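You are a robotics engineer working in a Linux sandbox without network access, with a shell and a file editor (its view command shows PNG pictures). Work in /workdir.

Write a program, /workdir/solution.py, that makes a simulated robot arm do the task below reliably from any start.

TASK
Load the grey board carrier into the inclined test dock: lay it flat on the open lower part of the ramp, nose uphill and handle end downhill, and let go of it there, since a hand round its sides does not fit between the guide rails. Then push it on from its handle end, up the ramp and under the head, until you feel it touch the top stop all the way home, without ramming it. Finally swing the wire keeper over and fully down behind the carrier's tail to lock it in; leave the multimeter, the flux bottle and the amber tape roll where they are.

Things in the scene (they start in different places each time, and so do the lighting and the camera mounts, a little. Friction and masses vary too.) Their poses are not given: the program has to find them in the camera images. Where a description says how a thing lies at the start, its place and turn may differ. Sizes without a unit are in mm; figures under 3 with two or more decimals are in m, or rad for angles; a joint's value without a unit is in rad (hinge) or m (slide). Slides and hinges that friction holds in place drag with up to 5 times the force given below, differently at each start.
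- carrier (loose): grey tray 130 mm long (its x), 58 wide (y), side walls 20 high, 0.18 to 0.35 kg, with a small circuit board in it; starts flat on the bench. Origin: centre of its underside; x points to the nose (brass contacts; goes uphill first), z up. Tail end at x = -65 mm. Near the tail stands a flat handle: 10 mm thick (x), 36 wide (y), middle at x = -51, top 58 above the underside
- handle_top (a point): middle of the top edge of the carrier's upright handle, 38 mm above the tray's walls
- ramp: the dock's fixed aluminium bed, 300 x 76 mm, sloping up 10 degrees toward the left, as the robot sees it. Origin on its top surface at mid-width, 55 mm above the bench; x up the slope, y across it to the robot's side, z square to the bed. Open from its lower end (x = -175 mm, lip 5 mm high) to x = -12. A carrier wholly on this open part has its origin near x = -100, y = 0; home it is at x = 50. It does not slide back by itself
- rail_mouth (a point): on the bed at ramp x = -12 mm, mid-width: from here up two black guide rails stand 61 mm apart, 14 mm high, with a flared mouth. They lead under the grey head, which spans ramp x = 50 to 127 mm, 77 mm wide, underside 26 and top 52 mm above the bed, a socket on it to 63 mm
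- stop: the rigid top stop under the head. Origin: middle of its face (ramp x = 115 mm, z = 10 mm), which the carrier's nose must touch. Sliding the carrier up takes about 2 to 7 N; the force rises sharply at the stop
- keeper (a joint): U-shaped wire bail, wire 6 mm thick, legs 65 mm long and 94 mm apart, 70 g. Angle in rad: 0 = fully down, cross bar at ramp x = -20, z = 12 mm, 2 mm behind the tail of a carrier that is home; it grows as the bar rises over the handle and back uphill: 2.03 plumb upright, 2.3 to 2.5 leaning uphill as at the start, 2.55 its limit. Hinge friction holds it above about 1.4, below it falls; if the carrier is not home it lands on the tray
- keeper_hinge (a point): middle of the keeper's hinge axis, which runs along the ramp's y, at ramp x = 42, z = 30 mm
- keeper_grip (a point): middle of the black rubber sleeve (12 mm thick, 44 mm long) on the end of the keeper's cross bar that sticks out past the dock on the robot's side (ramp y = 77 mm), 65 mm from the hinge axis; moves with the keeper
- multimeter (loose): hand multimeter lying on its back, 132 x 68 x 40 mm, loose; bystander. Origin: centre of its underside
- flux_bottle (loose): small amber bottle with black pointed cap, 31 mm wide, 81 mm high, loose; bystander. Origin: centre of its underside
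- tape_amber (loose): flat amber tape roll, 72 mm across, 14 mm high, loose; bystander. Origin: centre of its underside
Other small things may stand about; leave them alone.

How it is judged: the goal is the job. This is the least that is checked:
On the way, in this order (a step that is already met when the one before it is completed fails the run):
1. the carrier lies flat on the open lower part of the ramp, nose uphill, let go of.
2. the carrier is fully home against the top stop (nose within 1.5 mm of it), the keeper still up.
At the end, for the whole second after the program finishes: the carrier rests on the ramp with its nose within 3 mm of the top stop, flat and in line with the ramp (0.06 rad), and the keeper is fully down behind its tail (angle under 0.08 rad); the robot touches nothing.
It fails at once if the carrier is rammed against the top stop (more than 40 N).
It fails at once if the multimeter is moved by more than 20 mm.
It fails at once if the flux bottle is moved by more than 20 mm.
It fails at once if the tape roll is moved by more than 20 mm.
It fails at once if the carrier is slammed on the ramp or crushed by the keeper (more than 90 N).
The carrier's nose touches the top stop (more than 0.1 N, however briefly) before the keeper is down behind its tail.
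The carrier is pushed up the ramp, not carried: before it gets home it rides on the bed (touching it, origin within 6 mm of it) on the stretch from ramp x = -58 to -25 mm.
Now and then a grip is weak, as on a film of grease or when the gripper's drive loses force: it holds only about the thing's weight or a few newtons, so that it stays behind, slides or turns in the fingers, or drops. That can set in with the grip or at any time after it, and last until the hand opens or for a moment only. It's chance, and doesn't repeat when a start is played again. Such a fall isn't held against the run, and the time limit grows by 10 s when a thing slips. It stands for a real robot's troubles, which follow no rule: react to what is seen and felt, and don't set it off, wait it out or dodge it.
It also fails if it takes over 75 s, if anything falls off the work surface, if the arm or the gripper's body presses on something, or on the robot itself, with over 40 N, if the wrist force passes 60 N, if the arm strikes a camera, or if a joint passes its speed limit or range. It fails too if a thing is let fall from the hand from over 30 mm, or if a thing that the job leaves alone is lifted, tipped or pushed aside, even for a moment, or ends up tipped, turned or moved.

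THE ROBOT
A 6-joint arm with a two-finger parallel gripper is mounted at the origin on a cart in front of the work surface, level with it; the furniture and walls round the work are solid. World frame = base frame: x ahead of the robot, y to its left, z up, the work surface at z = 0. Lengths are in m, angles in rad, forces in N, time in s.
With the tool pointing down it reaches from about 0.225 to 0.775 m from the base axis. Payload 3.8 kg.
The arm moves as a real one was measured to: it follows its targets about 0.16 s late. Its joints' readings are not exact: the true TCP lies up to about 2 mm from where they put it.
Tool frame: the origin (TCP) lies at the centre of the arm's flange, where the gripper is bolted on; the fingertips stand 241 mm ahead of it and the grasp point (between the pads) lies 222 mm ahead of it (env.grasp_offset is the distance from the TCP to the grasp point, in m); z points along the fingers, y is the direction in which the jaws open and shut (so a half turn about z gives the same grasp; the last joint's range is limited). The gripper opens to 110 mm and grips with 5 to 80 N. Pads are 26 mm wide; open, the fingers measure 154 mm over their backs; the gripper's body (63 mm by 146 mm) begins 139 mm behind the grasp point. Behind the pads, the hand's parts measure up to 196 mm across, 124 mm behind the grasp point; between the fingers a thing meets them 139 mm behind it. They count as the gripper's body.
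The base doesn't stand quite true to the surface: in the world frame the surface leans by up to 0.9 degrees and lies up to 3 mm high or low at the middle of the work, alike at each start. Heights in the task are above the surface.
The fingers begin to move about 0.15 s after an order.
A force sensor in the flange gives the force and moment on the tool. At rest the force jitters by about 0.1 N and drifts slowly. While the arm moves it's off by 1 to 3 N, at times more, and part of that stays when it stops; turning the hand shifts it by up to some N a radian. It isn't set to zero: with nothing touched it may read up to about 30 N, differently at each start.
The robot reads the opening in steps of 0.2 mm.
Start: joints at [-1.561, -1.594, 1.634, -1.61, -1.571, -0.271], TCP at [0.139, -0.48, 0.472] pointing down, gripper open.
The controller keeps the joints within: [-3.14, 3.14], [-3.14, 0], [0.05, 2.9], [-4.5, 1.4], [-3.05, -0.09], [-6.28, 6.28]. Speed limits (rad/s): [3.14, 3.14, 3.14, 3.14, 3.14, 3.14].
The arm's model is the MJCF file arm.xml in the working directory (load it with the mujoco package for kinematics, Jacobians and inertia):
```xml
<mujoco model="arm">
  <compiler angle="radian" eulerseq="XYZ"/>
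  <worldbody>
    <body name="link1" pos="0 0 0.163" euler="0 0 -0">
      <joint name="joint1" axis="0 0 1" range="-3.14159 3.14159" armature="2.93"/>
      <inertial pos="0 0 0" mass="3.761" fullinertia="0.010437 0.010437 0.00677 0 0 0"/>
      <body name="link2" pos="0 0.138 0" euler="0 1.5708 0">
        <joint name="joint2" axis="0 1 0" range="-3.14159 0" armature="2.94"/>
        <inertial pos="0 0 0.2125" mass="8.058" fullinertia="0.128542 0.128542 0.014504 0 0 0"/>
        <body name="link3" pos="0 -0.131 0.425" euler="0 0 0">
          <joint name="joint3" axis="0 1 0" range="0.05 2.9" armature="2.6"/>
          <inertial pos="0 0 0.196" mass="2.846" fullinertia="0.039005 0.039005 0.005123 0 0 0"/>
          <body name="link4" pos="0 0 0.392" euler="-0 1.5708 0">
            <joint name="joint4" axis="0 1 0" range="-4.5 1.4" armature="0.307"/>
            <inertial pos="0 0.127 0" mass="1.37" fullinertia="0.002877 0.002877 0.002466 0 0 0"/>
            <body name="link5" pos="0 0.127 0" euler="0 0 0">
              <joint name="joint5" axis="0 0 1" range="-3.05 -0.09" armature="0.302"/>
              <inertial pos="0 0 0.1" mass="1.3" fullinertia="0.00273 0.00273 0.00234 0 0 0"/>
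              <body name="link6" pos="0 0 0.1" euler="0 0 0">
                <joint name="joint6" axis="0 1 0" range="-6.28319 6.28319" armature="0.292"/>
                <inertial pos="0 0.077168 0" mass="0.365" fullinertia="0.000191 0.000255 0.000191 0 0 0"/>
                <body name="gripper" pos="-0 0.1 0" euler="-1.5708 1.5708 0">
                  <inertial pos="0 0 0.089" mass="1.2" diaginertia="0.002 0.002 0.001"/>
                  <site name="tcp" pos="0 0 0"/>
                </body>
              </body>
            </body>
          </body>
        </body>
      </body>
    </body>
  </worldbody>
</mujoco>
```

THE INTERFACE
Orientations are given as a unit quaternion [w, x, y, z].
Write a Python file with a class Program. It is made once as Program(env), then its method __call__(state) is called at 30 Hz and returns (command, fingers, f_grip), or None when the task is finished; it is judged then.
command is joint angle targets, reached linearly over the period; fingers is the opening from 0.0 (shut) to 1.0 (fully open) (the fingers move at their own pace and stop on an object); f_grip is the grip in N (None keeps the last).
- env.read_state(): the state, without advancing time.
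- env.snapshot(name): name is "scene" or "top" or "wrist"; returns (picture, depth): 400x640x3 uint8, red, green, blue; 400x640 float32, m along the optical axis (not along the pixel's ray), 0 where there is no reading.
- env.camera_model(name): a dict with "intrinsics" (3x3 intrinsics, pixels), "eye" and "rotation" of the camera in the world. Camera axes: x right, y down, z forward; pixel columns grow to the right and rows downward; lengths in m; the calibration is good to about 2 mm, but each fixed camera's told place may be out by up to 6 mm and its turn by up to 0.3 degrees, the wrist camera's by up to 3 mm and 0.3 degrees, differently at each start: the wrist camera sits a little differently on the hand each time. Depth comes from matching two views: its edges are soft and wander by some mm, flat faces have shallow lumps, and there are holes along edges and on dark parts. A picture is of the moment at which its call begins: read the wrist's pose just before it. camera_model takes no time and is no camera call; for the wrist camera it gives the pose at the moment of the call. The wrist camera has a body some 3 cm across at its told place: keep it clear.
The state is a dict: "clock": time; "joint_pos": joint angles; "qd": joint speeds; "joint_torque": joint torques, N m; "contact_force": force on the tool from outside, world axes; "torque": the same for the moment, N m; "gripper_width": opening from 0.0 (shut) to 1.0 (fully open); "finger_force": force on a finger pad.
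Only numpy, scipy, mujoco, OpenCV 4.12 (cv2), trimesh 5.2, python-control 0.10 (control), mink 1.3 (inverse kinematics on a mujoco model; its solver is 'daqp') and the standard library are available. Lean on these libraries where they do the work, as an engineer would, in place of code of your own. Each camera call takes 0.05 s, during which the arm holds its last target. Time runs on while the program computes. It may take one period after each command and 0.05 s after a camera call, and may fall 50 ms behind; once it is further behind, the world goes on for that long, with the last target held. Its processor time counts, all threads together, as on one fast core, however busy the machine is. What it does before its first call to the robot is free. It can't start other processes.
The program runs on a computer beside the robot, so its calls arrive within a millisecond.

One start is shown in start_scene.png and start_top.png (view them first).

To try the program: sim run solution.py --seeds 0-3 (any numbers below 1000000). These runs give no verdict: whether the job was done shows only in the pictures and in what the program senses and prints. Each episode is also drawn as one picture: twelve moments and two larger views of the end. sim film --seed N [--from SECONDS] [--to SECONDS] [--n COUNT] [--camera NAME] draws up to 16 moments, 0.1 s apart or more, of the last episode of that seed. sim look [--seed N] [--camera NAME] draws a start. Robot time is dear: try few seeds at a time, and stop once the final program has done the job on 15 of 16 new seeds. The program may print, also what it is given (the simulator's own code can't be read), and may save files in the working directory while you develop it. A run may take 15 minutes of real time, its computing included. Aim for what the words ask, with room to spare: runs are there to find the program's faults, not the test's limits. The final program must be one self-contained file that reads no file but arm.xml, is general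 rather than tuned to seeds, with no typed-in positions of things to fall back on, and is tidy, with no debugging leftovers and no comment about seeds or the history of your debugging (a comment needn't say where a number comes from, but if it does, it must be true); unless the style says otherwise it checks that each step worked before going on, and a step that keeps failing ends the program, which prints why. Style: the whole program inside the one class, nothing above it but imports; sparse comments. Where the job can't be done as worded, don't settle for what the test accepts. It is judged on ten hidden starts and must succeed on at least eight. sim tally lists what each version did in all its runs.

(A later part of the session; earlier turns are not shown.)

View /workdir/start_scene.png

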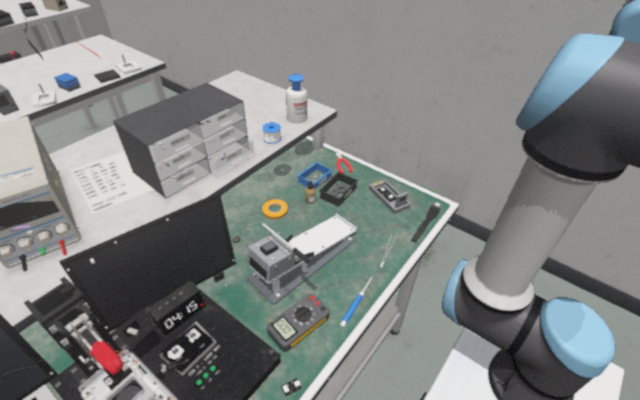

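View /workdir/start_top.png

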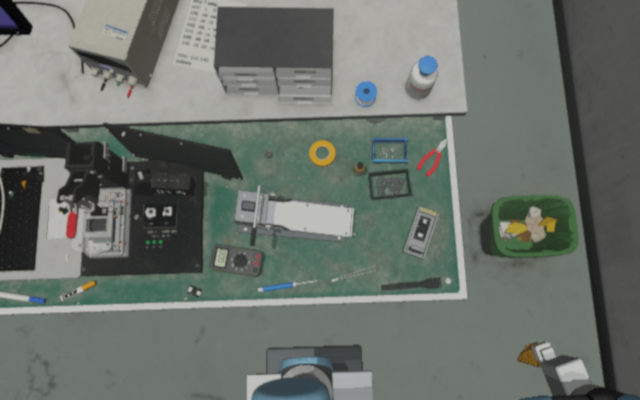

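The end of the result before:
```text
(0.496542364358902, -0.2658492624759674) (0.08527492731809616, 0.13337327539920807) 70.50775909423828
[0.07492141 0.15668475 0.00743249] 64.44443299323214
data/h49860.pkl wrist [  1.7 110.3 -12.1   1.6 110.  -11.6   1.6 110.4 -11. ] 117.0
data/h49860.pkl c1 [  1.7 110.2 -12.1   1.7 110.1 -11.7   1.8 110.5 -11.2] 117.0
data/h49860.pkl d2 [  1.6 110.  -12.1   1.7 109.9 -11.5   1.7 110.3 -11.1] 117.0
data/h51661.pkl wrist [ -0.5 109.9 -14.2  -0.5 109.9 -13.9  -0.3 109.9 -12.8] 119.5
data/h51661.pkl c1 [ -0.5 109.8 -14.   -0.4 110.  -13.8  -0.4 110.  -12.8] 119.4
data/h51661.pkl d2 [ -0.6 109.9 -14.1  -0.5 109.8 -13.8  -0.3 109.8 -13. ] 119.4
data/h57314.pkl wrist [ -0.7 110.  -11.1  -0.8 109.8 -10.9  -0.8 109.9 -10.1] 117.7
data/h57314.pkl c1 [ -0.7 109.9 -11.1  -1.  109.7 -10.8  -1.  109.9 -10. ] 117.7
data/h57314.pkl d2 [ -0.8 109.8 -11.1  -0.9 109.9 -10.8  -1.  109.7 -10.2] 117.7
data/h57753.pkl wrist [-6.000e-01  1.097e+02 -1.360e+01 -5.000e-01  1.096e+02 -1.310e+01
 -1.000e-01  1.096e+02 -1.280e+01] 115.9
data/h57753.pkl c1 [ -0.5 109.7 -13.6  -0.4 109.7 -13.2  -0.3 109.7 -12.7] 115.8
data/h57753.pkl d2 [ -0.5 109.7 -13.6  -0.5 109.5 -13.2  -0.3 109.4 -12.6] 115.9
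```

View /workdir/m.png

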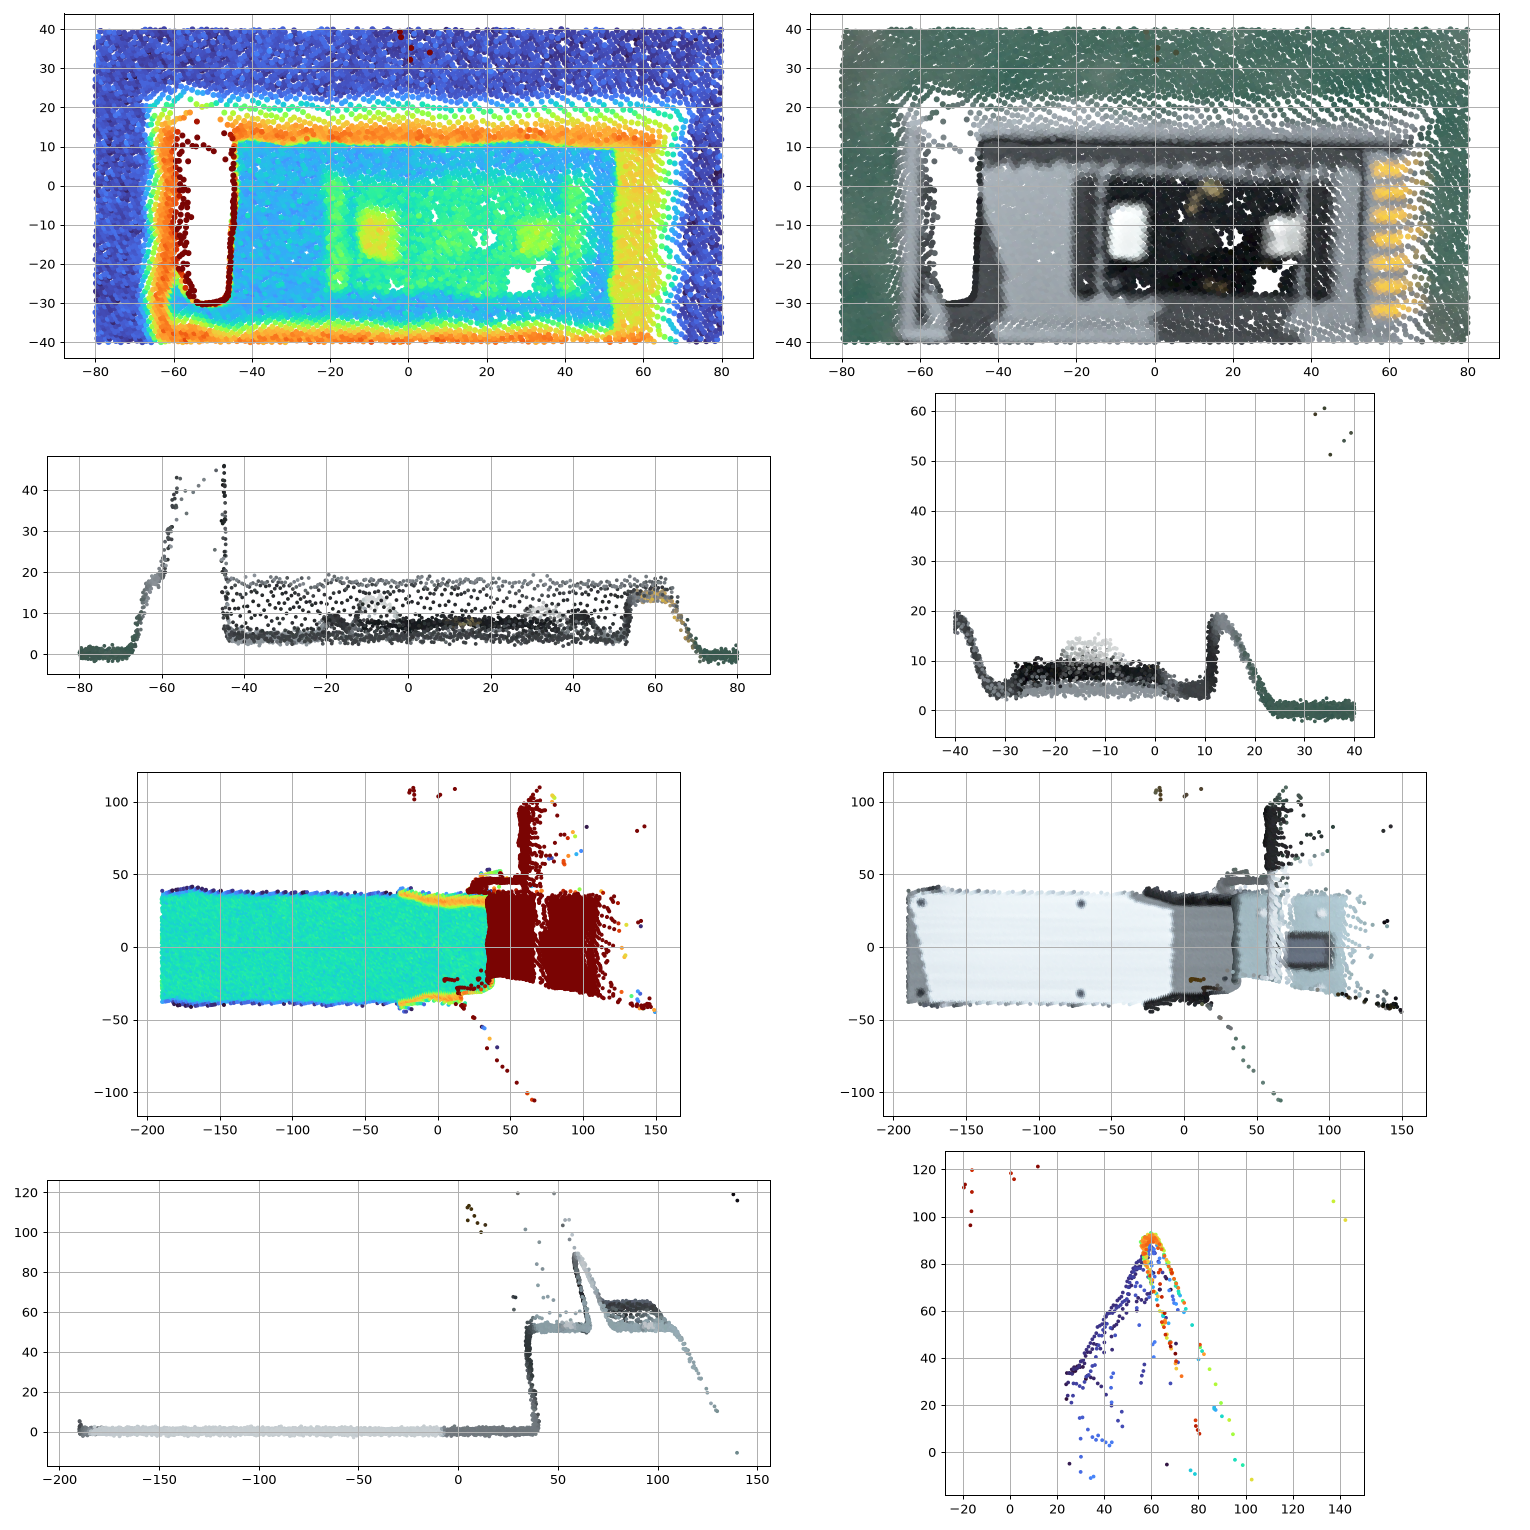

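```bash
cd /workdir; cat > solution.py <<'E'
import cv2
import mink
import mujoco
import numpy as np
from scipy import ndimage
from scipy.optimize import least_squares
from scipy.spatial import cKDTree
from scipy.spatial.transform import Rotation


class Program:
    """Loads the carrier into the dock. Poses are 4x4 matrices; the hand's pose is taken at its fingertips."""

    RATE = 30
    TIP = 0.241
    STROKE = 0.110
    HALF_PAD = 0.013
    SLOPE = np.radians(10)
    DOWN = np.diag([1.0, -1.0, -1.0, 1.0])
    LAY_X, HOME_X, HALF_LENGTH = -0.096, 0.050, 0.065
    HINGE = np.array([0.042, 0.030])
    BAR_DOWN = np.array([-0.062, -0.018])
    SLEEVE_Y = 0.079

    # Shapes as boxes: x0, x1, y0, y1, z0, z1.
    CARRIER = 1e-3 * np.array([
        [-65, 65, -29, 29, 0, 5], [-65, 65, 25, 29, 0, 20], [-65, 65, -29, -25, 0, 20],
        [-65, -61, -29, 29, 0, 20], [53, 65, -29, 29, 0, 16], [-20, 45, -15, 15, 0, 9],
        [-56, -46, -18, 18, 0, 58]])
    DOCK = 1e-3 * np.array([
        [-175, 125, -38, 38, -12, 0], [50, 127, -38.5, 38.5, 26, 52],
        [10, 125, 30.5, 37, 0, 14], [10, 125, -37, -30.5, 0, 14]])

    def __init__(self, env):
        self.env = env
        self.config = mink.Configuration(mujoco.MjModel.from_xml_path("arm.xml"))
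        self.task = mink.FrameTask("tcp", "site", 1.0, 1.0, lm_damping=1e-6)
        self.outline = self.top_surface(self.CARRIER, 0.002)
        self.state = env.read_state()
        self.q = np.array(self.state["joint_pos"])
        self.target = self.hand()
        self.opening, self.grip = self.STROKE, 20.0
        self.bias = np.zeros(3)
        self.mount_error = np.zeros(3)
        self.ramp = None
        self.steps = self.job()

    def __call__(self, state):
        self.state = state
        try:
            next(self.steps)
        except StopIteration:
            return None
        except RuntimeError as error:
            print("Giving up:", error)
            return None
        return self.q, self.opening / self.STROKE, self.grip

    # ---- the job

    def job(self):
        self.tare()
        self.calibrate_camera()
        yield from self.locate_dock()
        carrier = yield from self.search_carrier(self.ramp @ self.pose(x=-0.27))
        for _ in range(5):
            if self.is_laid(carrier):
                if (yield from self.push_home(carrier)):
                    break
                expected = self.target @ self.DOWN @ self.pose(x=0.09)
            else:
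                expected = yield from self.load(carrier)
            carrier = yield from self.search_carrier(expected, known=True)
        else:
            raise RuntimeError("the carrier could not be laid on the ramp and pushed home")
        yield from self.close_keeper()
        print("Carrier home, keeper down.")

    def locate_dock(self):
        self.ramp = self.detect_dock(self.points("top"))
        for _ in range(3):
            yield from self.travel(self.viewpoint(self.ramp @ self.pose(x=-0.09), 0.19))
            before = self.ramp
            points = self.points("wrist")
            self.ramp = self.fit(points, self.DOCK, before, [-0.16, 0.10, -0.048, 0.048, -0.012, 0.060])
            bed = self.top_surface(self.DOCK, 0.006)
            seen = self.coverage(points, self.apply(self.ramp, bed))
            if seen > 0.7 and np.linalg.norm(self.ramp[:3, 3] - before[:3, 3]) < 0.02:
                return
        raise RuntimeError("the dock was not recognised")

    def search_carrier(self, near, known=False):
        """Looks from close by where the carrier is expected, else searches from higher up."""
        if known:
            carrier = yield from self.inspect_carrier(near)
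            if carrier is not None:
                return carrier
        across = self.pose(*near[:2, 3], yaw=self.heading(self.ramp) - np.pi / 2)
        for x, y in ((0.0, 0.0), (0.08, -0.08), (-0.08, 0.08)):
            yield from self.travel(self.viewpoint(self.pose(x, y) @ across, 0.20))
            carrier = self.detect_carrier(self.points("wrist"))
            if carrier is not None:
                carrier = yield from self.inspect_carrier(carrier)
            if carrier is not None:
                return carrier
        raise RuntimeError("no upright carrier was found")

    def inspect_carrier(self, guess):
        yield from self.travel(self.viewpoint(guess @ self.pose(x=-0.04), guess[2, 3] + 0.095))
        points = self.points("wrist")
        carrier, seen = self.fit_carrier(points, guess)
        return carrier if seen > 0.8 else self.detect_carrier(points)

    def is_laid(self, carrier):
        on_ramp = np.linalg.inv(self.ramp) @ carrier
        nose = self.apply(on_ramp, np.array([self.HALF_LENGTH, 0, 0]))
        x, y, z = on_ramp[:3, 3]
        aligned = self.turn(on_ramp) < 0.07 and abs(y) < 0.006 and abs(nose[1]) < 0.005
        return aligned and abs(z) < 0.004 and -0.107 < x < 0.06

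    def load(self, carrier):
        """Takes the carrier by its sides and lays it on the ramp. Returns where it is expected to be."""
        hold = self.pose(x=-0.003, z=0.003) @ self.DOWN
        self.opening = 0.084
        yield from self.move(carrier @ self.pose(z=0.05) @ hold)
        self.tare()
        if not (yield from self.move(carrier @ hold, speed=0.08, stop=lambda: self.load_felt() > 8)):
            yield from self.move(self.target @ self.pose(z=-0.002))
        yield from self.fingers(0.0, 40.0)

        def lost():
            return abs(self.width() - 0.058) > 0.005

        def trouble():
            return lost() or self.load_felt() > 20

        bed = self.ramp @ self.pose(x=self.LAY_X)
        hover = self.pose(z=0.018) @ bed @ hold
        lifted = self.target.copy()
        lifted[2, 3] = max(hover[2, 3], lifted[2, 3] + 0.02)
        carried = not lost() and (yield from self.move(lifted, speed=0.12, stop=trouble))
        if carried:
            held, seen = self.fit_carrier(self.points("wrist"), self.hand() @ np.linalg.inv(hold))
            carried = seen > 0.6 and (yield from self.move(hover, speed=0.25, stop=trouble))
        if carried:
            held, seen = self.fit_carrier(self.points("wrist"), self.hand() @ np.linalg.inv(hold))
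            if seen > 0.6:
                hold = np.linalg.inv(held) @ self.hand()
                yield from self.move(bed @ self.pose(z=0.006) @ hold, speed=0.06, stop=trouble)
        else:
            print("The carrier slipped or met something; setting down and looking again.")
        if not lost():
            self.tare()
            down = -self.ramp[:3, 2] if carried else np.array([0.0, 0.0, -1.0])
            yield from self.creep(down, 0.008 if carried else 0.02, 0.02 if carried else 0.08,
                                  lambda: lost() or self.force() @ down < -6)
        expected = self.target @ np.linalg.inv(hold)
        yield from self.fingers(0.084)
        yield from self.move(self.target @ self.pose(z=-0.06))
        return expected

    def push_home(self, carrier):
        """Pushes the tail wall with both fingertips until the stop is felt."""
        def pusher(x, z=0.008):
            return self.ramp @ self.pose(x=x - self.HALF_LENGTH - self.HALF_PAD, z=z) @ self.DOWN

        def progress():
            return self.apply(np.linalg.inv(self.ramp), self.hand()[:3, 3])[0] + self.HALF_LENGTH + self.HALF_PAD

        uphill = self.ramp[:3, 0]
        start = self.apply(np.linalg.inv(self.ramp), carrier[:3, 3])[0] - 0.008
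        self.opening, self.grip = 0.022, 40.0
        yield from self.move(pusher(start, 0.075))
        yield from self.fingers(0.022)
        self.tare()
        home = False
        if (yield from self.move(pusher(start, 0.010), speed=0.1, stop=lambda: self.load_felt() > 8)):
            self.tare()
            near = max(start, self.HOME_X - 0.008)
            if (yield from self.move(pusher(near), speed=0.06, stop=lambda: self.load_felt() > 16)):
                felt = yield from self.creep(uphill, 0.003, self.HOME_X + 0.008 - near,
                                             lambda: self.force() @ uphill < -13)
                home = felt and abs(progress() - self.HOME_X) < 0.005
        yield from self.move(self.pose(*-0.008 * uphill) @ self.target, speed=0.05)
        if not home:
            print("The push ended short of the stop; looking again.")
            yield from self.move(self.target @ self.pose(z=-0.07))
        return home

    def close_keeper(self):
        self.opening = 0.060
        yield from self.move(self.pose(z=0.21 - self.target[2, 3]) @ self.target, rest=False)
        angle = 2.4
        for attempt in range(5):
            yield from self.move(self.pose(z=0.05) @ self.keeper_hold(angle, tilt=False))
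            angle = self.measure_keeper(self.points("wrist"))
            if attempt and angle < 0.045:
                return
            if attempt < 4:
                angle = yield from self.swing_keeper(angle)
        raise RuntimeError(f"the keeper stays at {angle:.2f} rad")

    def keeper_hold(self, angle, give=0.0, tilt=True):
        """The hand's pose on the sleeve: upright, then turning with the keeper on its last stretch."""
        bar = self.bar(angle)
        x, z = self.HINGE + bar * (1 + give / np.linalg.norm(bar))
        lean = self.SLOPE - tilt * 0.8 * np.clip(0.6 - angle, 0.0, 0.6)
        return (self.ramp @ self.pose(x, self.SLEEVE_Y, z, pitch=lean) @ self.pose(yaw=-np.pi / 2)
                @ self.DOWN @ self.pose(z=0.012))

    def swing_keeper(self, angle):
        """Leads the keeper down by its sleeve. Returns the angle at which it was let go of."""
        self.opening = 0.036
        yield from self.move(self.keeper_hold(angle) @ self.pose(z=-0.035), rest=False)
        self.tare()
        if (yield from self.move(self.keeper_hold(angle), speed=0.08, stop=lambda: self.load_felt() > 8)):
            self.tare()
            yield from self.fingers(0.0, 12.0)
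            give = speed = 0.0
            while angle > -0.10 and self.width() > 0.006:
                local = (self.force() @ self.ramp[:3, :3])[::2]
                out = self.bar(angle) / np.linalg.norm(self.BAR_DOWN)
                radial, resisting = local @ out, local @ [out[1], -out[0]]
                if self.load_felt() > 25 or resisting > (7 if angle < 0.2 else 15):
                    break
                give += 3e-4 * (radial - np.clip(radial, -2.5, 2.5)) / self.RATE
                speed = min(speed + 1.5 / self.RATE, np.interp(angle, [0.08, 0.3, 0.7, 1.1], [0.07, 0.3, 0.4, 0.8]))
                angle -= speed / self.RATE
                self.command(self.keeper_hold(angle, give))
                yield
            self.command(self.hand())
            yield from self.fingers(0.036)
        yield from self.move(self.target @ self.pose(z=-0.04), speed=0.12, rest=False)
        self.opening = 0.060
        return max(angle, 0.0)

    # ---- motion and touch

    def hand(self):
        self.config.update(np.array(self.state["joint_pos"]))
        return self.config.get_transform_frame_to_world("tcp", "site").as_matrix() @ self.pose(z=self.TIP)

    def command(self, target):
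        self.config.update(self.q)
        self.task.set_target(mink.SE3.from_matrix(target @ self.pose(z=-self.TIP)))
        for _ in range(3):
            self.config.integrate_inplace(mink.solve_ik(self.config, [self.task], 1.0, "daqp", 1e-9), 1.0)
        if np.abs(self.config.q - self.q).max() > 2.9 / self.RATE:
            raise RuntimeError("a pose is out of the arm's easy reach")
        self.q, self.target = self.config.q.copy(), target

    def move(self, goal, speed=0.45, stop=None, rest=True):
        """Moves in a straight line; returns False if `stop` ended the move."""
        start = self.target
        shift = goal[:3, 3] - start[:3, 3]
        spin = Rotation.from_matrix(goal[:3, :3] @ start[:3, :3].T).as_rotvec()
        distance, angle = np.linalg.norm(shift), np.linalg.norm(spin)
        duration = max(np.pi / 2 * max(distance / speed, angle / 1.6), np.sqrt(4 * distance), np.sqrt(angle), 0.3)
        count = int(duration * self.RATE)
        for i in range(1, count + 1 + 11 * rest):
            part = (1 - np.cos(np.pi * min(i / count, 1))) / 2
            step = self.pose(*start[:3, 3] + part * shift)
            step[:3, :3] = Rotation.from_rotvec(part * spin).as_matrix() @ start[:3, :3]
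            self.command(step)
            yield
            if stop is None and self.load_felt() > 30:
                yield from self.halt()
                raise RuntimeError("the hand ran into something")
            if stop is not None and stop():
                yield from self.halt()
                return False
        return True

    def travel(self, goal):
        """Moves in free space, rising first if the goal is far off."""
        self.opening = self.STROKE
        level = min(goal[2, 3], 0.19)
        if self.target[2, 3] < level - 0.02 and np.linalg.norm(goal[:2, 3] - self.target[:2, 3]) > 0.08:
            yield from self.move(self.pose(z=level - self.target[2, 3]) @ self.target, rest=False)
        yield from self.move(goal)

    def creep(self, direction, speed, reach, stop):
        for _ in range(int(reach / speed * self.RATE)):
            self.command(self.pose(*direction * speed / self.RATE) @ self.target)
            yield
            if stop():
                yield from self.halt()
                return True
        return False

    def halt(self):
        """Takes the target back, within the speed limits, to where the lagging arm is."""
        start, here = self.q, np.array(self.state["joint_pos"])
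        self.target = self.hand()
        count = int(np.abs(here - start).max() * self.RATE / 1.5) + 1
        for i in range(1, count + 8):
            self.q = start + (here - start) * min(i / count, 1)
            yield

    def fingers(self, opening, grip=None):
        self.opening, self.grip = opening, grip or self.grip
        widths = []
        while len(widths) < 60:
            widths.append(self.width())
            if abs(widths[-1] - opening) < 0.001 or len(widths) > 10 and np.ptp(widths[-5:]) < 0.0003:
                return
            yield

    def width(self):
        return self.state["gripper_width"] * self.STROKE

    def tare(self):
        self.bias = self.state["contact_force"] @ self.hand()[:3, :3]

    def force(self):
        return self.state["contact_force"] - self.hand()[:3, :3] @ self.bias

    def load_felt(self):
        return np.linalg.norm(self.force())

    # ---- vision

    def points(self, name, raw=False):
        """A camera's depth picture as points in the world, without the hand."""
        self.state = self.env.read_state()
        hand = self.hand()
        camera = self.env.camera_model(name)
        depth = self.env.snapshot(name)[1]
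        rows, columns = np.nonzero((depth > 0) & (depth < 1.6))
        rays = np.c_[columns, rows, np.ones(len(rows))] @ np.linalg.inv(camera["intrinsics"]).T
        rotation = Rotation.from_quat(camera["rotation"], scalar_first=True).as_matrix()
        points = (rays * depth[rows, columns, None]) @ rotation.T + camera["eye"]
        if raw:
            return points
        if name == "wrist":
            points -= hand[:3, :3] @ self.mount_error
        x, y, z = self.apply(np.linalg.inv(hand), points).T
        on_hand = (z < -0.09) | (z < 0.002) & (np.abs(x) < 0.02) & (np.abs(y) > self.width() / 2 - 0.002)
        return points[~on_hand & (np.abs(points[:, 2] - 0.08) < 0.11)]

    def calibrate_camera(self):
        """Finds the wrist camera's offset from three faces of the open fingers."""
        x, y, z = self.apply(np.linalg.inv(self.hand()), self.points("wrist", raw=True)).T
        half, shank, middle = self.width() / 2, np.abs(z + 0.06) < 0.025, np.abs(x) < 0.007
        side = x[shank & (np.abs(x + 0.0125) < 0.007) & (np.abs(np.abs(y) - half - 0.011) < 0.005)]
        pads = [y[shank & middle & (np.abs(y - s * half) < 0.007)] for s in (-1, 1)]
        shoulder = z[middle & (np.abs(z + 0.1235) < 0.007) & (np.abs(np.abs(y) - half - 0.006) < 0.0025)]
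        if min(map(len, (side, shoulder, *pads))) < 20:
            raise RuntimeError("the wrist camera does not see the fingers")
        self.mount_error = np.array([np.median(side) + 0.0125, np.mean([np.median(p) for p in pads]),
                                     np.median(shoulder) + 0.1235])

    def viewpoint(self, frame, height):
        """The upright hand pose that puts the wrist camera plumb over a frame's origin."""
        eye = self.apply(np.linalg.inv(self.hand()), self.env.camera_model("wrist")["eye"])
        return self.pose(*frame[:2, 3], height, yaw=self.heading(frame)) @ self.DOWN @ self.pose(*-eye[:2])

    def detect_dock(self, points):
        cell = 0.005
        heights, corner = self.height_map(points[np.linalg.norm(points[:, :2], axis=1) < 0.85], cell)
        on_bench = self.pose(z=0.055, pitch=-self.SLOPE)
        shape = self.apply(on_bench, self.top_surface(self.DOCK, 0.002))
        found = self.match(heights, shape, np.radians(np.arange(20, 161, 4)), cell, 0.025)
        _, x, y, yaw = found[0]
        return self.pose(corner[0] + x, corner[1] + y, yaw=yaw) @ on_bench

    def detect_carrier(self, points):
        """Matches the thin walls and handle, which stand out however the carrier is propped up."""
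        cell = 0.003
        points = points[np.linalg.norm(points[:, :2] - self.target[:2, 3], axis=1) < 0.35]
        heights, corner = self.height_map(points, cell)
        ground = ndimage.grey_opening(heights, size=7)
        found = self.match(heights - ground, self.outline - [0, 0, 0.005], np.radians(np.arange(0, 360, 8)), cell, 0.009)
        floor = self.outline[(self.outline[:, 2] < 0.01) & (np.abs(self.outline[:, 1]) < 0.02)]
        for _, x, y, yaw in found[:5]:
            rows, columns = self.apply(self.pose(x, y, yaw=yaw), floor)[:, :2].T / cell
            z = ndimage.map_coordinates(ground, [rows, columns], order=1, mode="nearest") - floor[:, 2]
            along, across, level = np.linalg.lstsq(np.c_[floor[:, :2], np.ones(len(z))], z, rcond=None)[0]
            guess = self.pose(corner[0] + x, corner[1] + y, level, yaw, -np.arctan(along), np.arctan(across))
            carrier, seen = self.fit_carrier(points, guess)
            if seen > 0.7:
                return carrier
        return None

    def fit_carrier(self, points, guess):
        """Returns the carrier's pose and how much of its least seen part (tray or handle) is there."""
        carrier = self.fit(points, self.CARRIER, guess, [-0.073, 0.073, -0.036, 0.036, 0.004, 0.066])
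        rim = self.outline[(self.outline[:, 2] > 0.015) & (np.abs(self.outline[:, 0]) > 0.02)]
        parts = rim[rim[:, 2] < 0.03], rim[rim[:, 2] > 0.03], self.outline[self.outline[:, 2] < 0.015]
        return carrier, min(self.coverage(points, self.apply(carrier, part)) for part in parts)

    def measure_keeper(self, points):
        local = self.apply(np.linalg.inv(self.ramp), points)
        near = local[np.abs(local[:, 1] - self.SLEEVE_Y) < 0.014][:, ::2] - self.HINGE
        near = near[(np.abs(np.linalg.norm(near, axis=1) - 0.065) < 0.012) & (near[:, 1] > -0.024)]
        if len(near) < 30:
            raise RuntimeError("the keeper's sleeve was not found")
        up = self.ramp[2, :3:2]
        angles = np.arange(-0.1, 2.65, 0.005)
        crests = np.array([self.bar(angle) for angle in angles]) + 0.005 * up
        weights = np.exp(-np.sum((crests[:, None] - near) ** 2, axis=2) / (2 * 0.003 ** 2))
        return angles[weights.sum(axis=1).argmax()]

    def fit(self, points, boxes, pose, window):
        """Refines a pose so that the points inside a window lie on the boxes' surface."""
        centres, halves = (boxes[:, 1::2] + boxes[:, ::2]) / 2, (boxes[:, 1::2] - boxes[:, ::2]) / 2
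        points = points[np.linalg.norm(points - pose[:3, 3], axis=1) < 1.5 * np.abs(window).max()]

        def distances(change, local):
            gaps = np.abs(self.apply(self.pose(*change), local)[:, None] - centres) - halves
            return (np.linalg.norm(np.maximum(gaps, 0), axis=2) + np.minimum(gaps.max(axis=2), 0)).min(axis=1)

        for scale in (0.005, 0.003, 0.0015):
            local = self.apply(np.linalg.inv(pose), points)
            local = local[np.all((local > window[::2]) & (local < window[1::2]), axis=1)]
            if len(local) < 100:
                break
            result = least_squares(distances, np.zeros(6), args=(local[::len(local) // 2000 + 1],), loss="cauchy",
                                   f_scale=scale, x_scale=[0.01] * 3 + [0.2] * 3, max_nfev=15, ftol=1e-4)
            pose = pose @ np.linalg.inv(self.pose(*result.x))
        return pose

    @staticmethod
    def coverage(points, model):
        points = points[np.all((points > model.min(axis=0) - 0.01) & (points < model.max(axis=0) + 0.01), axis=1)]
        return np.mean(cKDTree(points).query(model, distance_upper_bound=0.01)[0] < 0.005)

    @staticmethod
    def height_map(points, cell):
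        corner = points[:, :2].min(axis=0)
        index = np.rint((points[:, :2] - corner) / cell).astype(int)
        heights = np.full(index.max(axis=0) + 1, -np.inf, np.float32)
        np.maximum.at(heights, tuple(index.T), points[:, 2].astype(np.float32))
        nearest = ndimage.distance_transform_edt(np.isinf(heights), return_distances=False, return_indices=True)
        return heights[tuple(nearest)], corner

    def match(self, heights, shape, yaws, cell, margin):
        """The best place of a shape in a height map for each yaw, best first: (cost, x, y, yaw)."""
        radius = int((np.linalg.norm(shape[:, :2], axis=1).max() + margin) / cell) + 1
        padded = np.pad(heights, radius)
        found = []
        for yaw in yaws:
            turned = self.apply(self.pose(yaw=yaw), shape)
            template = np.zeros((2 * radius + 1,) * 2, np.float32)
            index = tuple(np.rint(turned[:, :2] / cell).astype(int).T + radius)
            np.maximum.at(template, index, turned[:, 2].astype(np.float32))
            mask = np.zeros_like(template)
            mask[index] = 1
            mask = ndimage.grey_dilation(mask, size=2 * int(margin / cell) + 1)
            template = ndimage.gaussian_filter(template, 0.7)
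            cost = cv2.matchTemplate(padded, template, cv2.TM_SQDIFF, mask=mask) / np.sum(template ** 2)
            row, column = np.unravel_index(cost.argmin(), cost.shape)
            found.append((cost.min(), row * cell, column * cell, yaw))
        return sorted(found)

    # ---- geometry

    @staticmethod
    def top_surface(boxes, step):
        x, y = np.meshgrid(*(np.arange(boxes[:, i].min() + step / 2, boxes[:, i + 1].max(), step) for i in (0, 2)))
        z = np.max([np.where((x > b[0]) & (x < b[1]) & (y > b[2]) & (y < b[3]), b[5], -1) for b in boxes], axis=0)
        return np.stack([x, y, z], axis=-1)[z > -1]

    def bar(self, angle):
        """The keeper's cross bar relative to its hinge, as ramp x and z."""
        cos, sin = np.cos(angle), np.sin(angle)
        return np.array([[cos, sin], [-sin, cos]]) @ self.BAR_DOWN

    @staticmethod
    def pose(x=0.0, y=0.0, z=0.0, yaw=0.0, pitch=0.0, roll=0.0):
        matrix = np.eye(4)
        matrix[:3, 3] = x, y, z
        if yaw or pitch or roll:
            matrix[:3, :3] = Rotation.from_euler("ZYX", [yaw, pitch, roll]).as_matrix()
        return matrix

    @staticmethod
    def apply(pose, points):
        return points @ pose[:3, :3].T + pose[:3, 3]

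    @staticmethod
    def heading(pose):
        return np.arctan2(pose[1, 0], pose[0, 0])

    @staticmethod
    def turn(pose):
        return Rotation.from_matrix(pose[:3, :3]).magnitude()
E
cat > off.py <<'E'
import pickle,glob,time,numpy as np
from solution import *
np.set_printoptions(precision=1,suppress=True)
class Env:
    def set(s,x): s.x=x
    def read_state(s): return s.x[4]
    def camera_model(s,n): return s.x[0]
    def snapshot(s,n): return s.x[1],s.x[2]
def show(T): return None if T is None else np.r_[T[:3,3]*1000,Rotation.from_matrix(T[:3,:3]).as_euler('ZYX',degrees=True)]
if __name__=='__main__':
 for f in sorted(glob.glob('data/h*')):
    d=pickle.load(open(f,'rb'));e=Env();e.set(d['wrist']);p=Program(e);p.calibrate_camera();print(f,p.mount_error*1000)
    e.set(d['top']);t=time.time();p.ramp=p.detect_dock(p.points('top'));print('top',show(p.ramp),time.time()-t)
    for k in('d1','d2'):
        e.set(d[k]);P=p.points('wrist');t=time.time();R=p.fit(P,p.DOCK,p.ramp,[-0.16, 0.10, -0.048, 0.048, -0.012, 0.060]);print(k,show(R),p.coverage(P,p.apply(R,p.top_surface(p.DOCK,.006))),time.time()-t)
    p.ramp=R;print('keeper',p.measure_keeper(P))
    for k in('d2','c1','c2'):
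        e.set(d[k]);P=p.points('wrist');p.target=p.hand();t=time.time();C=p.detect_carrier(P);t=time.time()-t;print(k,show(C),C is not None and p.fit_carrier(P,C)[1],t)
E
OMP_NUM_THREADS=1 python off.py
```

```text
data/h49860.pkl [ 0.9  1.6 -0.5]
top [524.8 111.9  55.   80.  -10.    0. ] 0.15689659118652344
d1 [524.2  92.1  53.8  80.7  -9.8   0.4] 0.9769230769230769 0.06586647033691406
d2 [520.2  72.1  50.   81.1  -9.7   0.2] 0.8846153846153846 0.10165762901306152
keeper 2.6450000000000022
d2 None False 0.4237239360809326
c1 None False 1.236220121383667
c2 None False 1.3127140998840332
data/h51661.pkl [-1.3 -0.4  2. ]
top [548.3  60.1  55.   64.  -10.    0. ] 0.14622926712036133
d1 [549.3  46.8  54.4  65.   -9.8   0.2] 0.9738461538461538 0.07947444915771484
d2 [549.5  46.8  54.2  65.   -9.7   0.2] 0.9123076923076923 0.07910609245300293
keeper 2.305000000000002
d2 None False 1.1319396495819092
c1 None False 0.2583777904510498
c2 None False 1.256962776184082
data/h57314.pkl [ 1.7 -0.8  0.2]
top [560.9  35.1  55.   64.  -10.    0. ] 0.16208887100219727
d1 [549.5  21.7  54.1  64.1  -9.6   0.4] 0.9323076923076923 0.07126450538635254
d2 [543.    9.6  51.4  64.5  -9.8   0.3] 0.8907692307692308 0.08303308486938477
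keeper 2.565000000000002
d2 [ 486.8 -277.4    2.   -19.9    1.6   -0.6] 0.8823970037453184 0.3303391933441162
c1 None False 0.2621116638183594
c2 [ 490.9 -278.9    1.7  -20.3    0.4   -0.4] 0.9655430711610486 0.9272072315216064
data/h57753.pkl [-0.6 -0.4 -1.6]
top [574.   10.8  55.   72.  -10.   -0. ] 0.15379548072814941
d1 [559.8 -15.7  51.4  70.4  -9.7   0. ] 0.816923076923077 0.10970115661621094
d2 [558.6 -15.9  51.2  71.   -9.5   0.1] 0.8553846153846154 0.0839846134185791
keeper 2.585000000000002
d2 None False 1.0275628566741943
c1 [ 446.5 -305.7    2.7  -18.2    0.5    0. ] 0.9805243445692884 0.23578166961669922
c2 [ 446.4 -304.7    2.3  -18.6    0.4   -0.2] 0.9685393258426966 0.25464773178100586
```

```bash
cd /workdir; cat > off2.py <<'E'
from off import *
import matplotlib;matplotlib.use('Agg');import matplotlib.pyplot as plt
fig,ax=plt.subplots(4,4,figsize=(20,16))
for i,f in enumerate(sorted(glob.glob('data/h*'))):
    d=pickle.load(open(f,'rb'));e=Env();e.set(d['wrist']);p=Program(e);p.calibrate_camera()
    e.set(d['top']);P=p.points('top');R=p.detect_dock(P);L=p.apply(np.linalg.inv(R),P);m=(abs(L[:,0])<.25)&(abs(L[:,1])<.12)
    ax[i,0].scatter(*L[m,:2].T,c=P[m,2],s=6,cmap='turbo',vmax=.15);ax[i,0].grid()
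    for j,k in enumerate(('d2','c1','c2')):
        e.set(d[k]);P=p.points('wrist');P=P[np.linalg.norm(P[:,:2]-p.hand()[:2,3],axis=1)<.35]
        h,c=p.height_map(P,.003);g=h-ndimage.grey_opening(h,size=7)
        F=p.match(g, p.outline - [0, 0, 0.005], np.radians(np.arange(0, 360, 8)), .003, 0.009)
        ax[i,j+1].imshow(g,vmax=.04);ax[i,j+1].plot([x[2]/.003 for x in F[:5]],[x[1]/.003 for x in F[:5]],'r+');ax[i,j+1].set_title(' '.join('%.2f/%d'%(x[0],np.degrees(x[3])) for x in F[:5]))
plt.tight_layout();plt.savefig('m.png',dpi=80)
E
python off2.py
```

View /workdir/m.png

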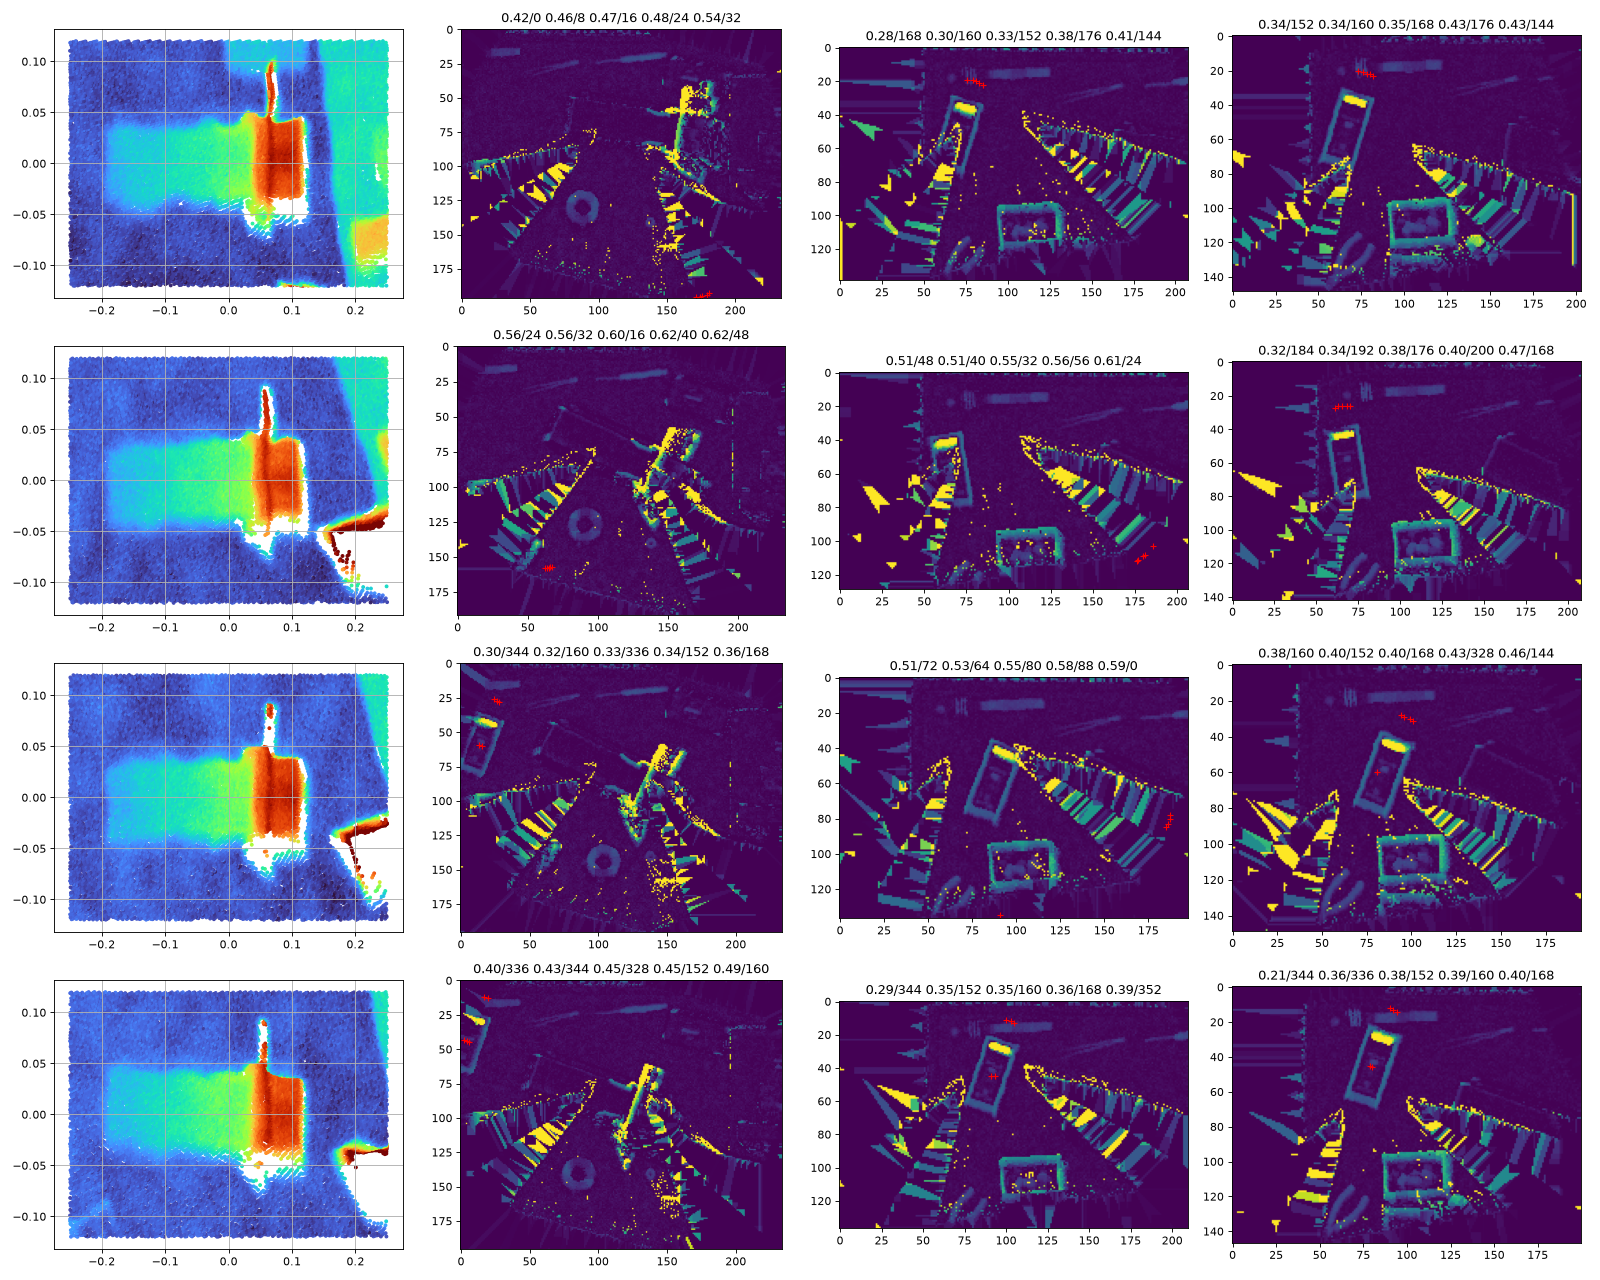

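```bash
cd /workdir; python - <<'E'
s=open('solution.py').read()
def rep(a,b):
    global s
    assert s.count(a)==1,a
    s=s.replace(a,b)
rep('''        return points[~on_hand & (np.abs(points[:, 2] - 0.08) < 0.11)]
''','''        hidden = np.zeros(depth.shape, np.uint8)
        hidden[rows, columns] = on_hand
        hidden = cv2.dilate(hidden, np.ones((9, 9), np.uint8))
        return points[(hidden[rows, columns] == 0) & (np.abs(points[:, 2] - 0.08) < 0.11)]
''')
rep('''        found = self.match(heights - ground, self.outline - [0, 0, 0.005], np.radians(np.arange(0, 360, 8)), cell, 0.009)
''','''        relief = np.minimum(self.outline - [0, 0, 0.005], [1, 1, 0.025])
        found = self.match(np.minimum(heights - ground, 0.025), relief, np.radians(np.arange(0, 360, 8)), cell, 0.009)
''')
rep('''            self.ramp = self.fit(points, self.DOCK, before, [-0.16, 0.10, -0.048, 0.048, -0.012, 0.060])
            bed = self.top_surface(self.DOCK, 0.006)
            seen = self.coverage(points, self.apply(self.ramp, bed))
            if seen > 0.7 and np.linalg.norm(self.ramp[:3, 3] - before[:3, 3]) < 0.02:
''','''            self.ramp = self.fit_dock(points, before)
            seen = self.coverage(points, self.apply(self.ramp, self.top_surface(self.DOCK, 0.006)))
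            if seen > 0.8 and np.linalg.norm(self.ramp[:3, 3] - before[:3, 3]) < 0.03:
''')
rep('''    def detect_carrier(''','''    def fit_dock(self, points, ramp):
        """The bed gives all but the place along the slope, which comes from the head's front face."""
        for _ in range(2):
            ramp = self.fit(points, self.DOCK, ramp, [-0.16, 0.065, -0.048, 0.048, -0.012, 0.058])
            x, y, z = self.apply(np.linalg.inv(ramp), points).T
            face = x[(np.abs(y) < 0.025) & (np.abs(z - 0.036) < 0.009) & (np.abs(x - self.HEAD_X) < 0.06)]
            if len(face) < 30:
                raise RuntimeError("the dock's head was not found")
            ramp = ramp @ self.pose(x=np.median(face) - self.HEAD_X)
        return ramp

    def detect_carrier(''')
rep("LAY_X, HOME_X, HALF_LENGTH = -0.096, 0.050, 0.065","LAY_X, HOME_X, HEAD_X = -0.096, 0.050, 0.050\n    HALF_LENGTH = 0.065")
open('solution.py','w').write(s)
E
sed -i 's/R=p.fit(P,p.DOCK,p.ramp,[^]]*])/R=p.fit_dock(P,p.ramp)/' off.py;OMP_NUM_THREADS=1 python off.py
```

```text
data/h49860.pkl [ 0.9  1.6 -0.5]
top [524.8 112.   55.   80.  -10.    0. ] 0.15864109992980957
d1 [524.1  92.4  53.8  80.8  -9.8   0.4] 0.9769230769230769 0.14192509651184082
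d2 [523.6  93.   53.6  81.2  -9.7   0.4] 0.9738461538461538 0.16412019729614258
keeper 2.430000000000002
d2 None False 1.2512106895446777
c1 None False 1.2843899726867676
c2 [ 471.2 -359.2    1.9  -16.2    0.2   -0.5] 0.9610486891385768 0.2746720314025879
data/h51661.pkl [-1.3 -0.4  2. ]
top [548.3  57.9  55.   68.  -10.   -0. ] 0.15530681610107422
d1 [549.4  46.8  54.3  65.   -9.7   0.2] 0.9723076923076923 0.17486882209777832
d2 [549.5  47.2  54.3  65.1  -9.6   0.2] 0.9107692307692308 0.23512625694274902
keeper 2.300000000000002
d2 None False 1.364046335220337
c1 [ 491.1 -368.8    2.3    9.2    0.6   -0.1] 0.702621722846442 0.27768516540527344
c2 [ 491.3 -368.6    2.2    9.1    0.2   -0.5] 0.8315789473684211 0.24590373039245605
data/h57314.pkl [ 1.7 -0.8  0.2]
top [557.2  32.4  55.   64.  -10.    0. ] 0.16176438331604004
d1 [549.5  22.   54.1  64.2  -9.6   0.4] 0.92 0.16277241706848145
d2 [549.8  24.4  54.2  64.5  -9.7   0.4] 0.936923076923077 0.1876070499420166
keeper 2.3700000000000023
d2 [ 486.8 -277.5    1.9  -20.     1.4   -0.5] 0.8771535580524344 0.35940122604370117
c1 [ 490.8 -279.8    1.8  -20.9    0.7   -0.3] 0.9444444444444444 0.2631094455718994
c2 [ 490.8 -278.9    1.7  -20.3    0.4   -0.3] 0.9655430711610486 0.26781177520751953
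data/h57753.pkl [-0.6 -0.4 -1.6]
top [574.   11.6  55.   72.  -10.   -0. ] 0.17099928855895996
d1 [566.7   3.2  54.8  70.5  -9.7   0.1] 0.8692307692307693 0.19785523414611816
Traceback (most recent call last):
  File "/workdir/off.py", line 15, in <module>
    e.set(d[k]);P=p.points('wrist');t=time.time();R=p.fit_dock(P,p.ramp);print(k,show(R),p.coverage(P,p.apply(R,p.top_surface(p.DOCK,.006))),time.time()-t)
                                                    ~~~~~~~~~~^^^^^^^^^^
  File "/workdir/solution.py", line 377, in fit_dock
    raise RuntimeError("the dock's head was not found")
RuntimeError: the dock's head was not found
```

```bash
cd /workdir; sed -i 's/for x, y in ((0.0, 0.0), (0.08, -0.08), (-0.08, 0.08)):/for x, y in ((0.05, 0.0), (0.10, -0.10), (-0.03, 0.10)):/' solution.py
cat > wrap.txt <<'E'

import pickle, os, inspect
np.set_printoptions(precision=1,suppress=True,linewidth=200)
Base=Program
def show(T): return None if T is None else np.r_[T[:3,3]*1000,Rotation.from_matrix(T[:3,:3]).as_euler('ZYX',degrees=True)]
class Spy:
    def __init__(s,env): s.env=env; s.shots=[]
    def read_state(s): return s.env.read_state()
    def camera_model(s,n): return s.env.camera_model(n)
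    def snapshot(s,n):
        st=s.env.read_state();c=s.env.camera_model(n);r=s.env.snapshot(n);s.shots.append((c,r[0],r[1],n,st));return r
class Program(Base):
    def __init__(s,env):
        s.log=[];s.phase='';super().__init__(Spy(env));s.id=int(abs(env.camera_model('top')['eye'][1])*1e6)
    def say(s,*a): print('%.1f'%s.state['clock'],*a)
    def rel(s,T): return show(np.linalg.inv(s.ramp)@T)
    def __call__(s,st):
        r=super().__call__(st)
        s.log.append((st['clock'],s.phase,s.hand(),s.target,s.force(),s.width(),st['finger_force']))
        if r is None:
            pickle.dump(dict(log=s.log,shots=s.env.shots,ramp=s.ramp,me=s.mount_error),open('/workdir/data/r%d.pkl'%s.id,'wb'));print('id',s.id,'mount',s.mount_error*1000)
        return r
    def fit_dock(s,p,r):
        R=super().fit_dock(p,r);s.say('dock',show(R),'coarse',show(np.linalg.inv(R)@r)[:4]);return R
    def fit_carrier(s,p,g):
        C,k=super().fit_carrier(p,g);s.say('carrier',show(C),'ramp',s.rel(C),'hand',show(np.linalg.inv(s.hand()@s.DOWN)@C),'%.2f'%k);return C,k
    def measure_keeper(s,p):
        a=super().measure_keeper(p);s.say('keeper %.3f'%a);return a
    def creep(s,*a):
        f=s.force();r=yield from super().creep(*a);s.say('creep',r,s.rel(s.hand()@s.DOWN),'F0',f@s.ramp[:3,:3]);return r
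    def halt(s):
        s.say('halt',s.phase,s.force()@s.ramp[:3,:3],'w %.1f'%(s.width()*1000));yield from super().halt()
    def load(s,c):
        s.phase='load';r=yield from super().load(c);s.phase='';return r
    def push_home(s,c):
        s.phase='push';r=yield from super().push_home(c);s.phase='';return r
    def swing_keeper(s,c):
        s.phase='swing';r=yield from super().swing_keeper(c);s.phase='';s.say('swung',r);return r
E
cat solution.py wrap.txt > dev.py; sim run dev.py --seeds 1-2
```

```text
seed 1: ran (42.81 s, 1.07 s of it while the program computed)
  peaks (forces smoothed over 0.04 s; joint_speed as a share of its limit): {'wrist_N': 13.3, 'joint_speed': 0.61}
  printed:
    3.0 dock [523.3  92.4  53.8  80.9  -9.8   0.3] coarse [22.4  4.9 -2.7 -0.9]
    5.2 carrier [ 469.1 -358.2    2.   -16.7    0.4   -0.7] ramp [-455.7  -17.6   26.1  -97.5   -1.2  -10.4] hand [-114.2 -209.  -198.    -7.6    0.4   -0.7] 0.93
    6.9 carrier [ 471.4 -358.8    1.7  -16.6    0.4   -0.5] ramp [-456.   -19.9   25.9  -97.5   -1.2  -10.2] hand [-40.2 -13.7 -95.3   0.    0.4  -0.5] 0.97
    10.6 carrier [ 471.4 -358.7   54.5  -16.8    0.1   -0.7] ramp [-446.9  -19.6   78.   -97.6   -1.5  -10.3] hand [ 3.1 -0.  -3.1 -0.1 -0.3 -0.2] 0.94
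    13.4 carrier [507.9  -1.   55.3  80.9 -10.    0.4] ramp [-93.    0.6  17.5  -0.   -0.2   0.1] hand [ 3.   0.3 -3.1 -0.  -0.2  0.1] 0.93
    15.0 halt load [-0.   2.4 10.7] w 55.5
    15.3 creep True [-99.1  -0.5   3.7  -0.    0.2  -0.1] F0 [0. 0. 0.]
    17.4 carrier [508.3  -1.6  38.4  81.   -9.7   0.3] ramp [-96.4  -0.    1.    0.1   0.1   0. ] hand [-43.6 -13.7 -94.5   0.1  -9.7   0.3] 0.97
    27.9 halt push [-13.1  -0.4   0.6] w 22.0
    28.2 creep True [-27.4  -0.2   8.1  -0.1   0.3  -0. ] F0 [-0.9 -0.3  0.1]
    31.5 keeper 2.445
    40.4 swung 0.00016999143092067456
    41.5 keeper 0.005
    Carrier home, keeper down.
    id 49860 mount [ 1.   1.8 -0.5]
seed 2: ran (46.28 s, 1.07 s of it while the program computed)
  peaks (forces smoothed over 0.04 s; joint_speed as a share of its limit): {'wrist_N': 13.04, 'joint_speed': 0.61}
  printed:
    2.9 dock [549.2  22.1  54.   64.4  -9.6   0.4] coarse [14.7 -5.8 -1.4 -0.4]
    5.0 carrier [ 490.4 -278.2    1.7  -20.7    0.4    0.3] ramp [-300.8  -76.5   -1.6  -85.3    0.8   -9.3] hand [ -51.1  -65.3 -198.2    4.8    0.4    0.3] 0.96
    6.3 carrier [ 490.7 -278.4    1.6  -20.2    0.4   -0.1] ramp [-300.9  -76.9   -1.8  -84.8    0.9   -9.7] hand [-42.2 -13.8 -95.3   0.5   0.4  -0.1] 0.97
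    10.2 carrier [ 490.7 -278.4   55.   -21.3    0.3   -0.4] ramp [-292.1  -76.5   50.9  -85.9    0.6  -10. ] hand [ 3.2 -0.1 -3.1 -1.2 -0.1 -0.3] 0.92
    12.2 carrier [508.4 -63.   55.7  63.9  -9.6   0.2] ramp [-92.8   0.2  17.4  -0.6  -0.   -0.3] hand [ 3.3 -0.1 -3.1 -0.5 -0.  -0.3] 0.93
    13.8 halt load [-0.1  2.   7.1] w 55.5
    14.1 creep True [-99.5   0.    3.5   0.5   0.    0.3] F0 [0. 0. 0.]
    16.2 carrier [507.2 -63.7  38.6  64.9  -9.5   0.3] ramp [-96.8   0.9   0.8   0.4   0.1  -0.1] hand [-43.9 -12.9 -94.6   0.4  -9.5   0.3] 0.96
    26.9 halt push [-13.    1.4   3.4] w 22.0
    27.2 creep True [-26.8  -0.1   8.1  -0.1   0.2   0. ] F0 [-2.3  0.2  1. ]
    30.5 keeper 2.400
    38.8 swung 0.038237927768399634
    39.8 keeper 0.060
    43.9 swung 0.0
    44.9 keeper -0.005
    Carrier home, keeper down.
    id 57314 mount [ 1.8 -0.8  0.2]
seed 1 drawn, picture: /workdir/pics/film_8_1.png
seed 2 drawn, picture: /workdir/pics/film_8_2.png
2 run
```

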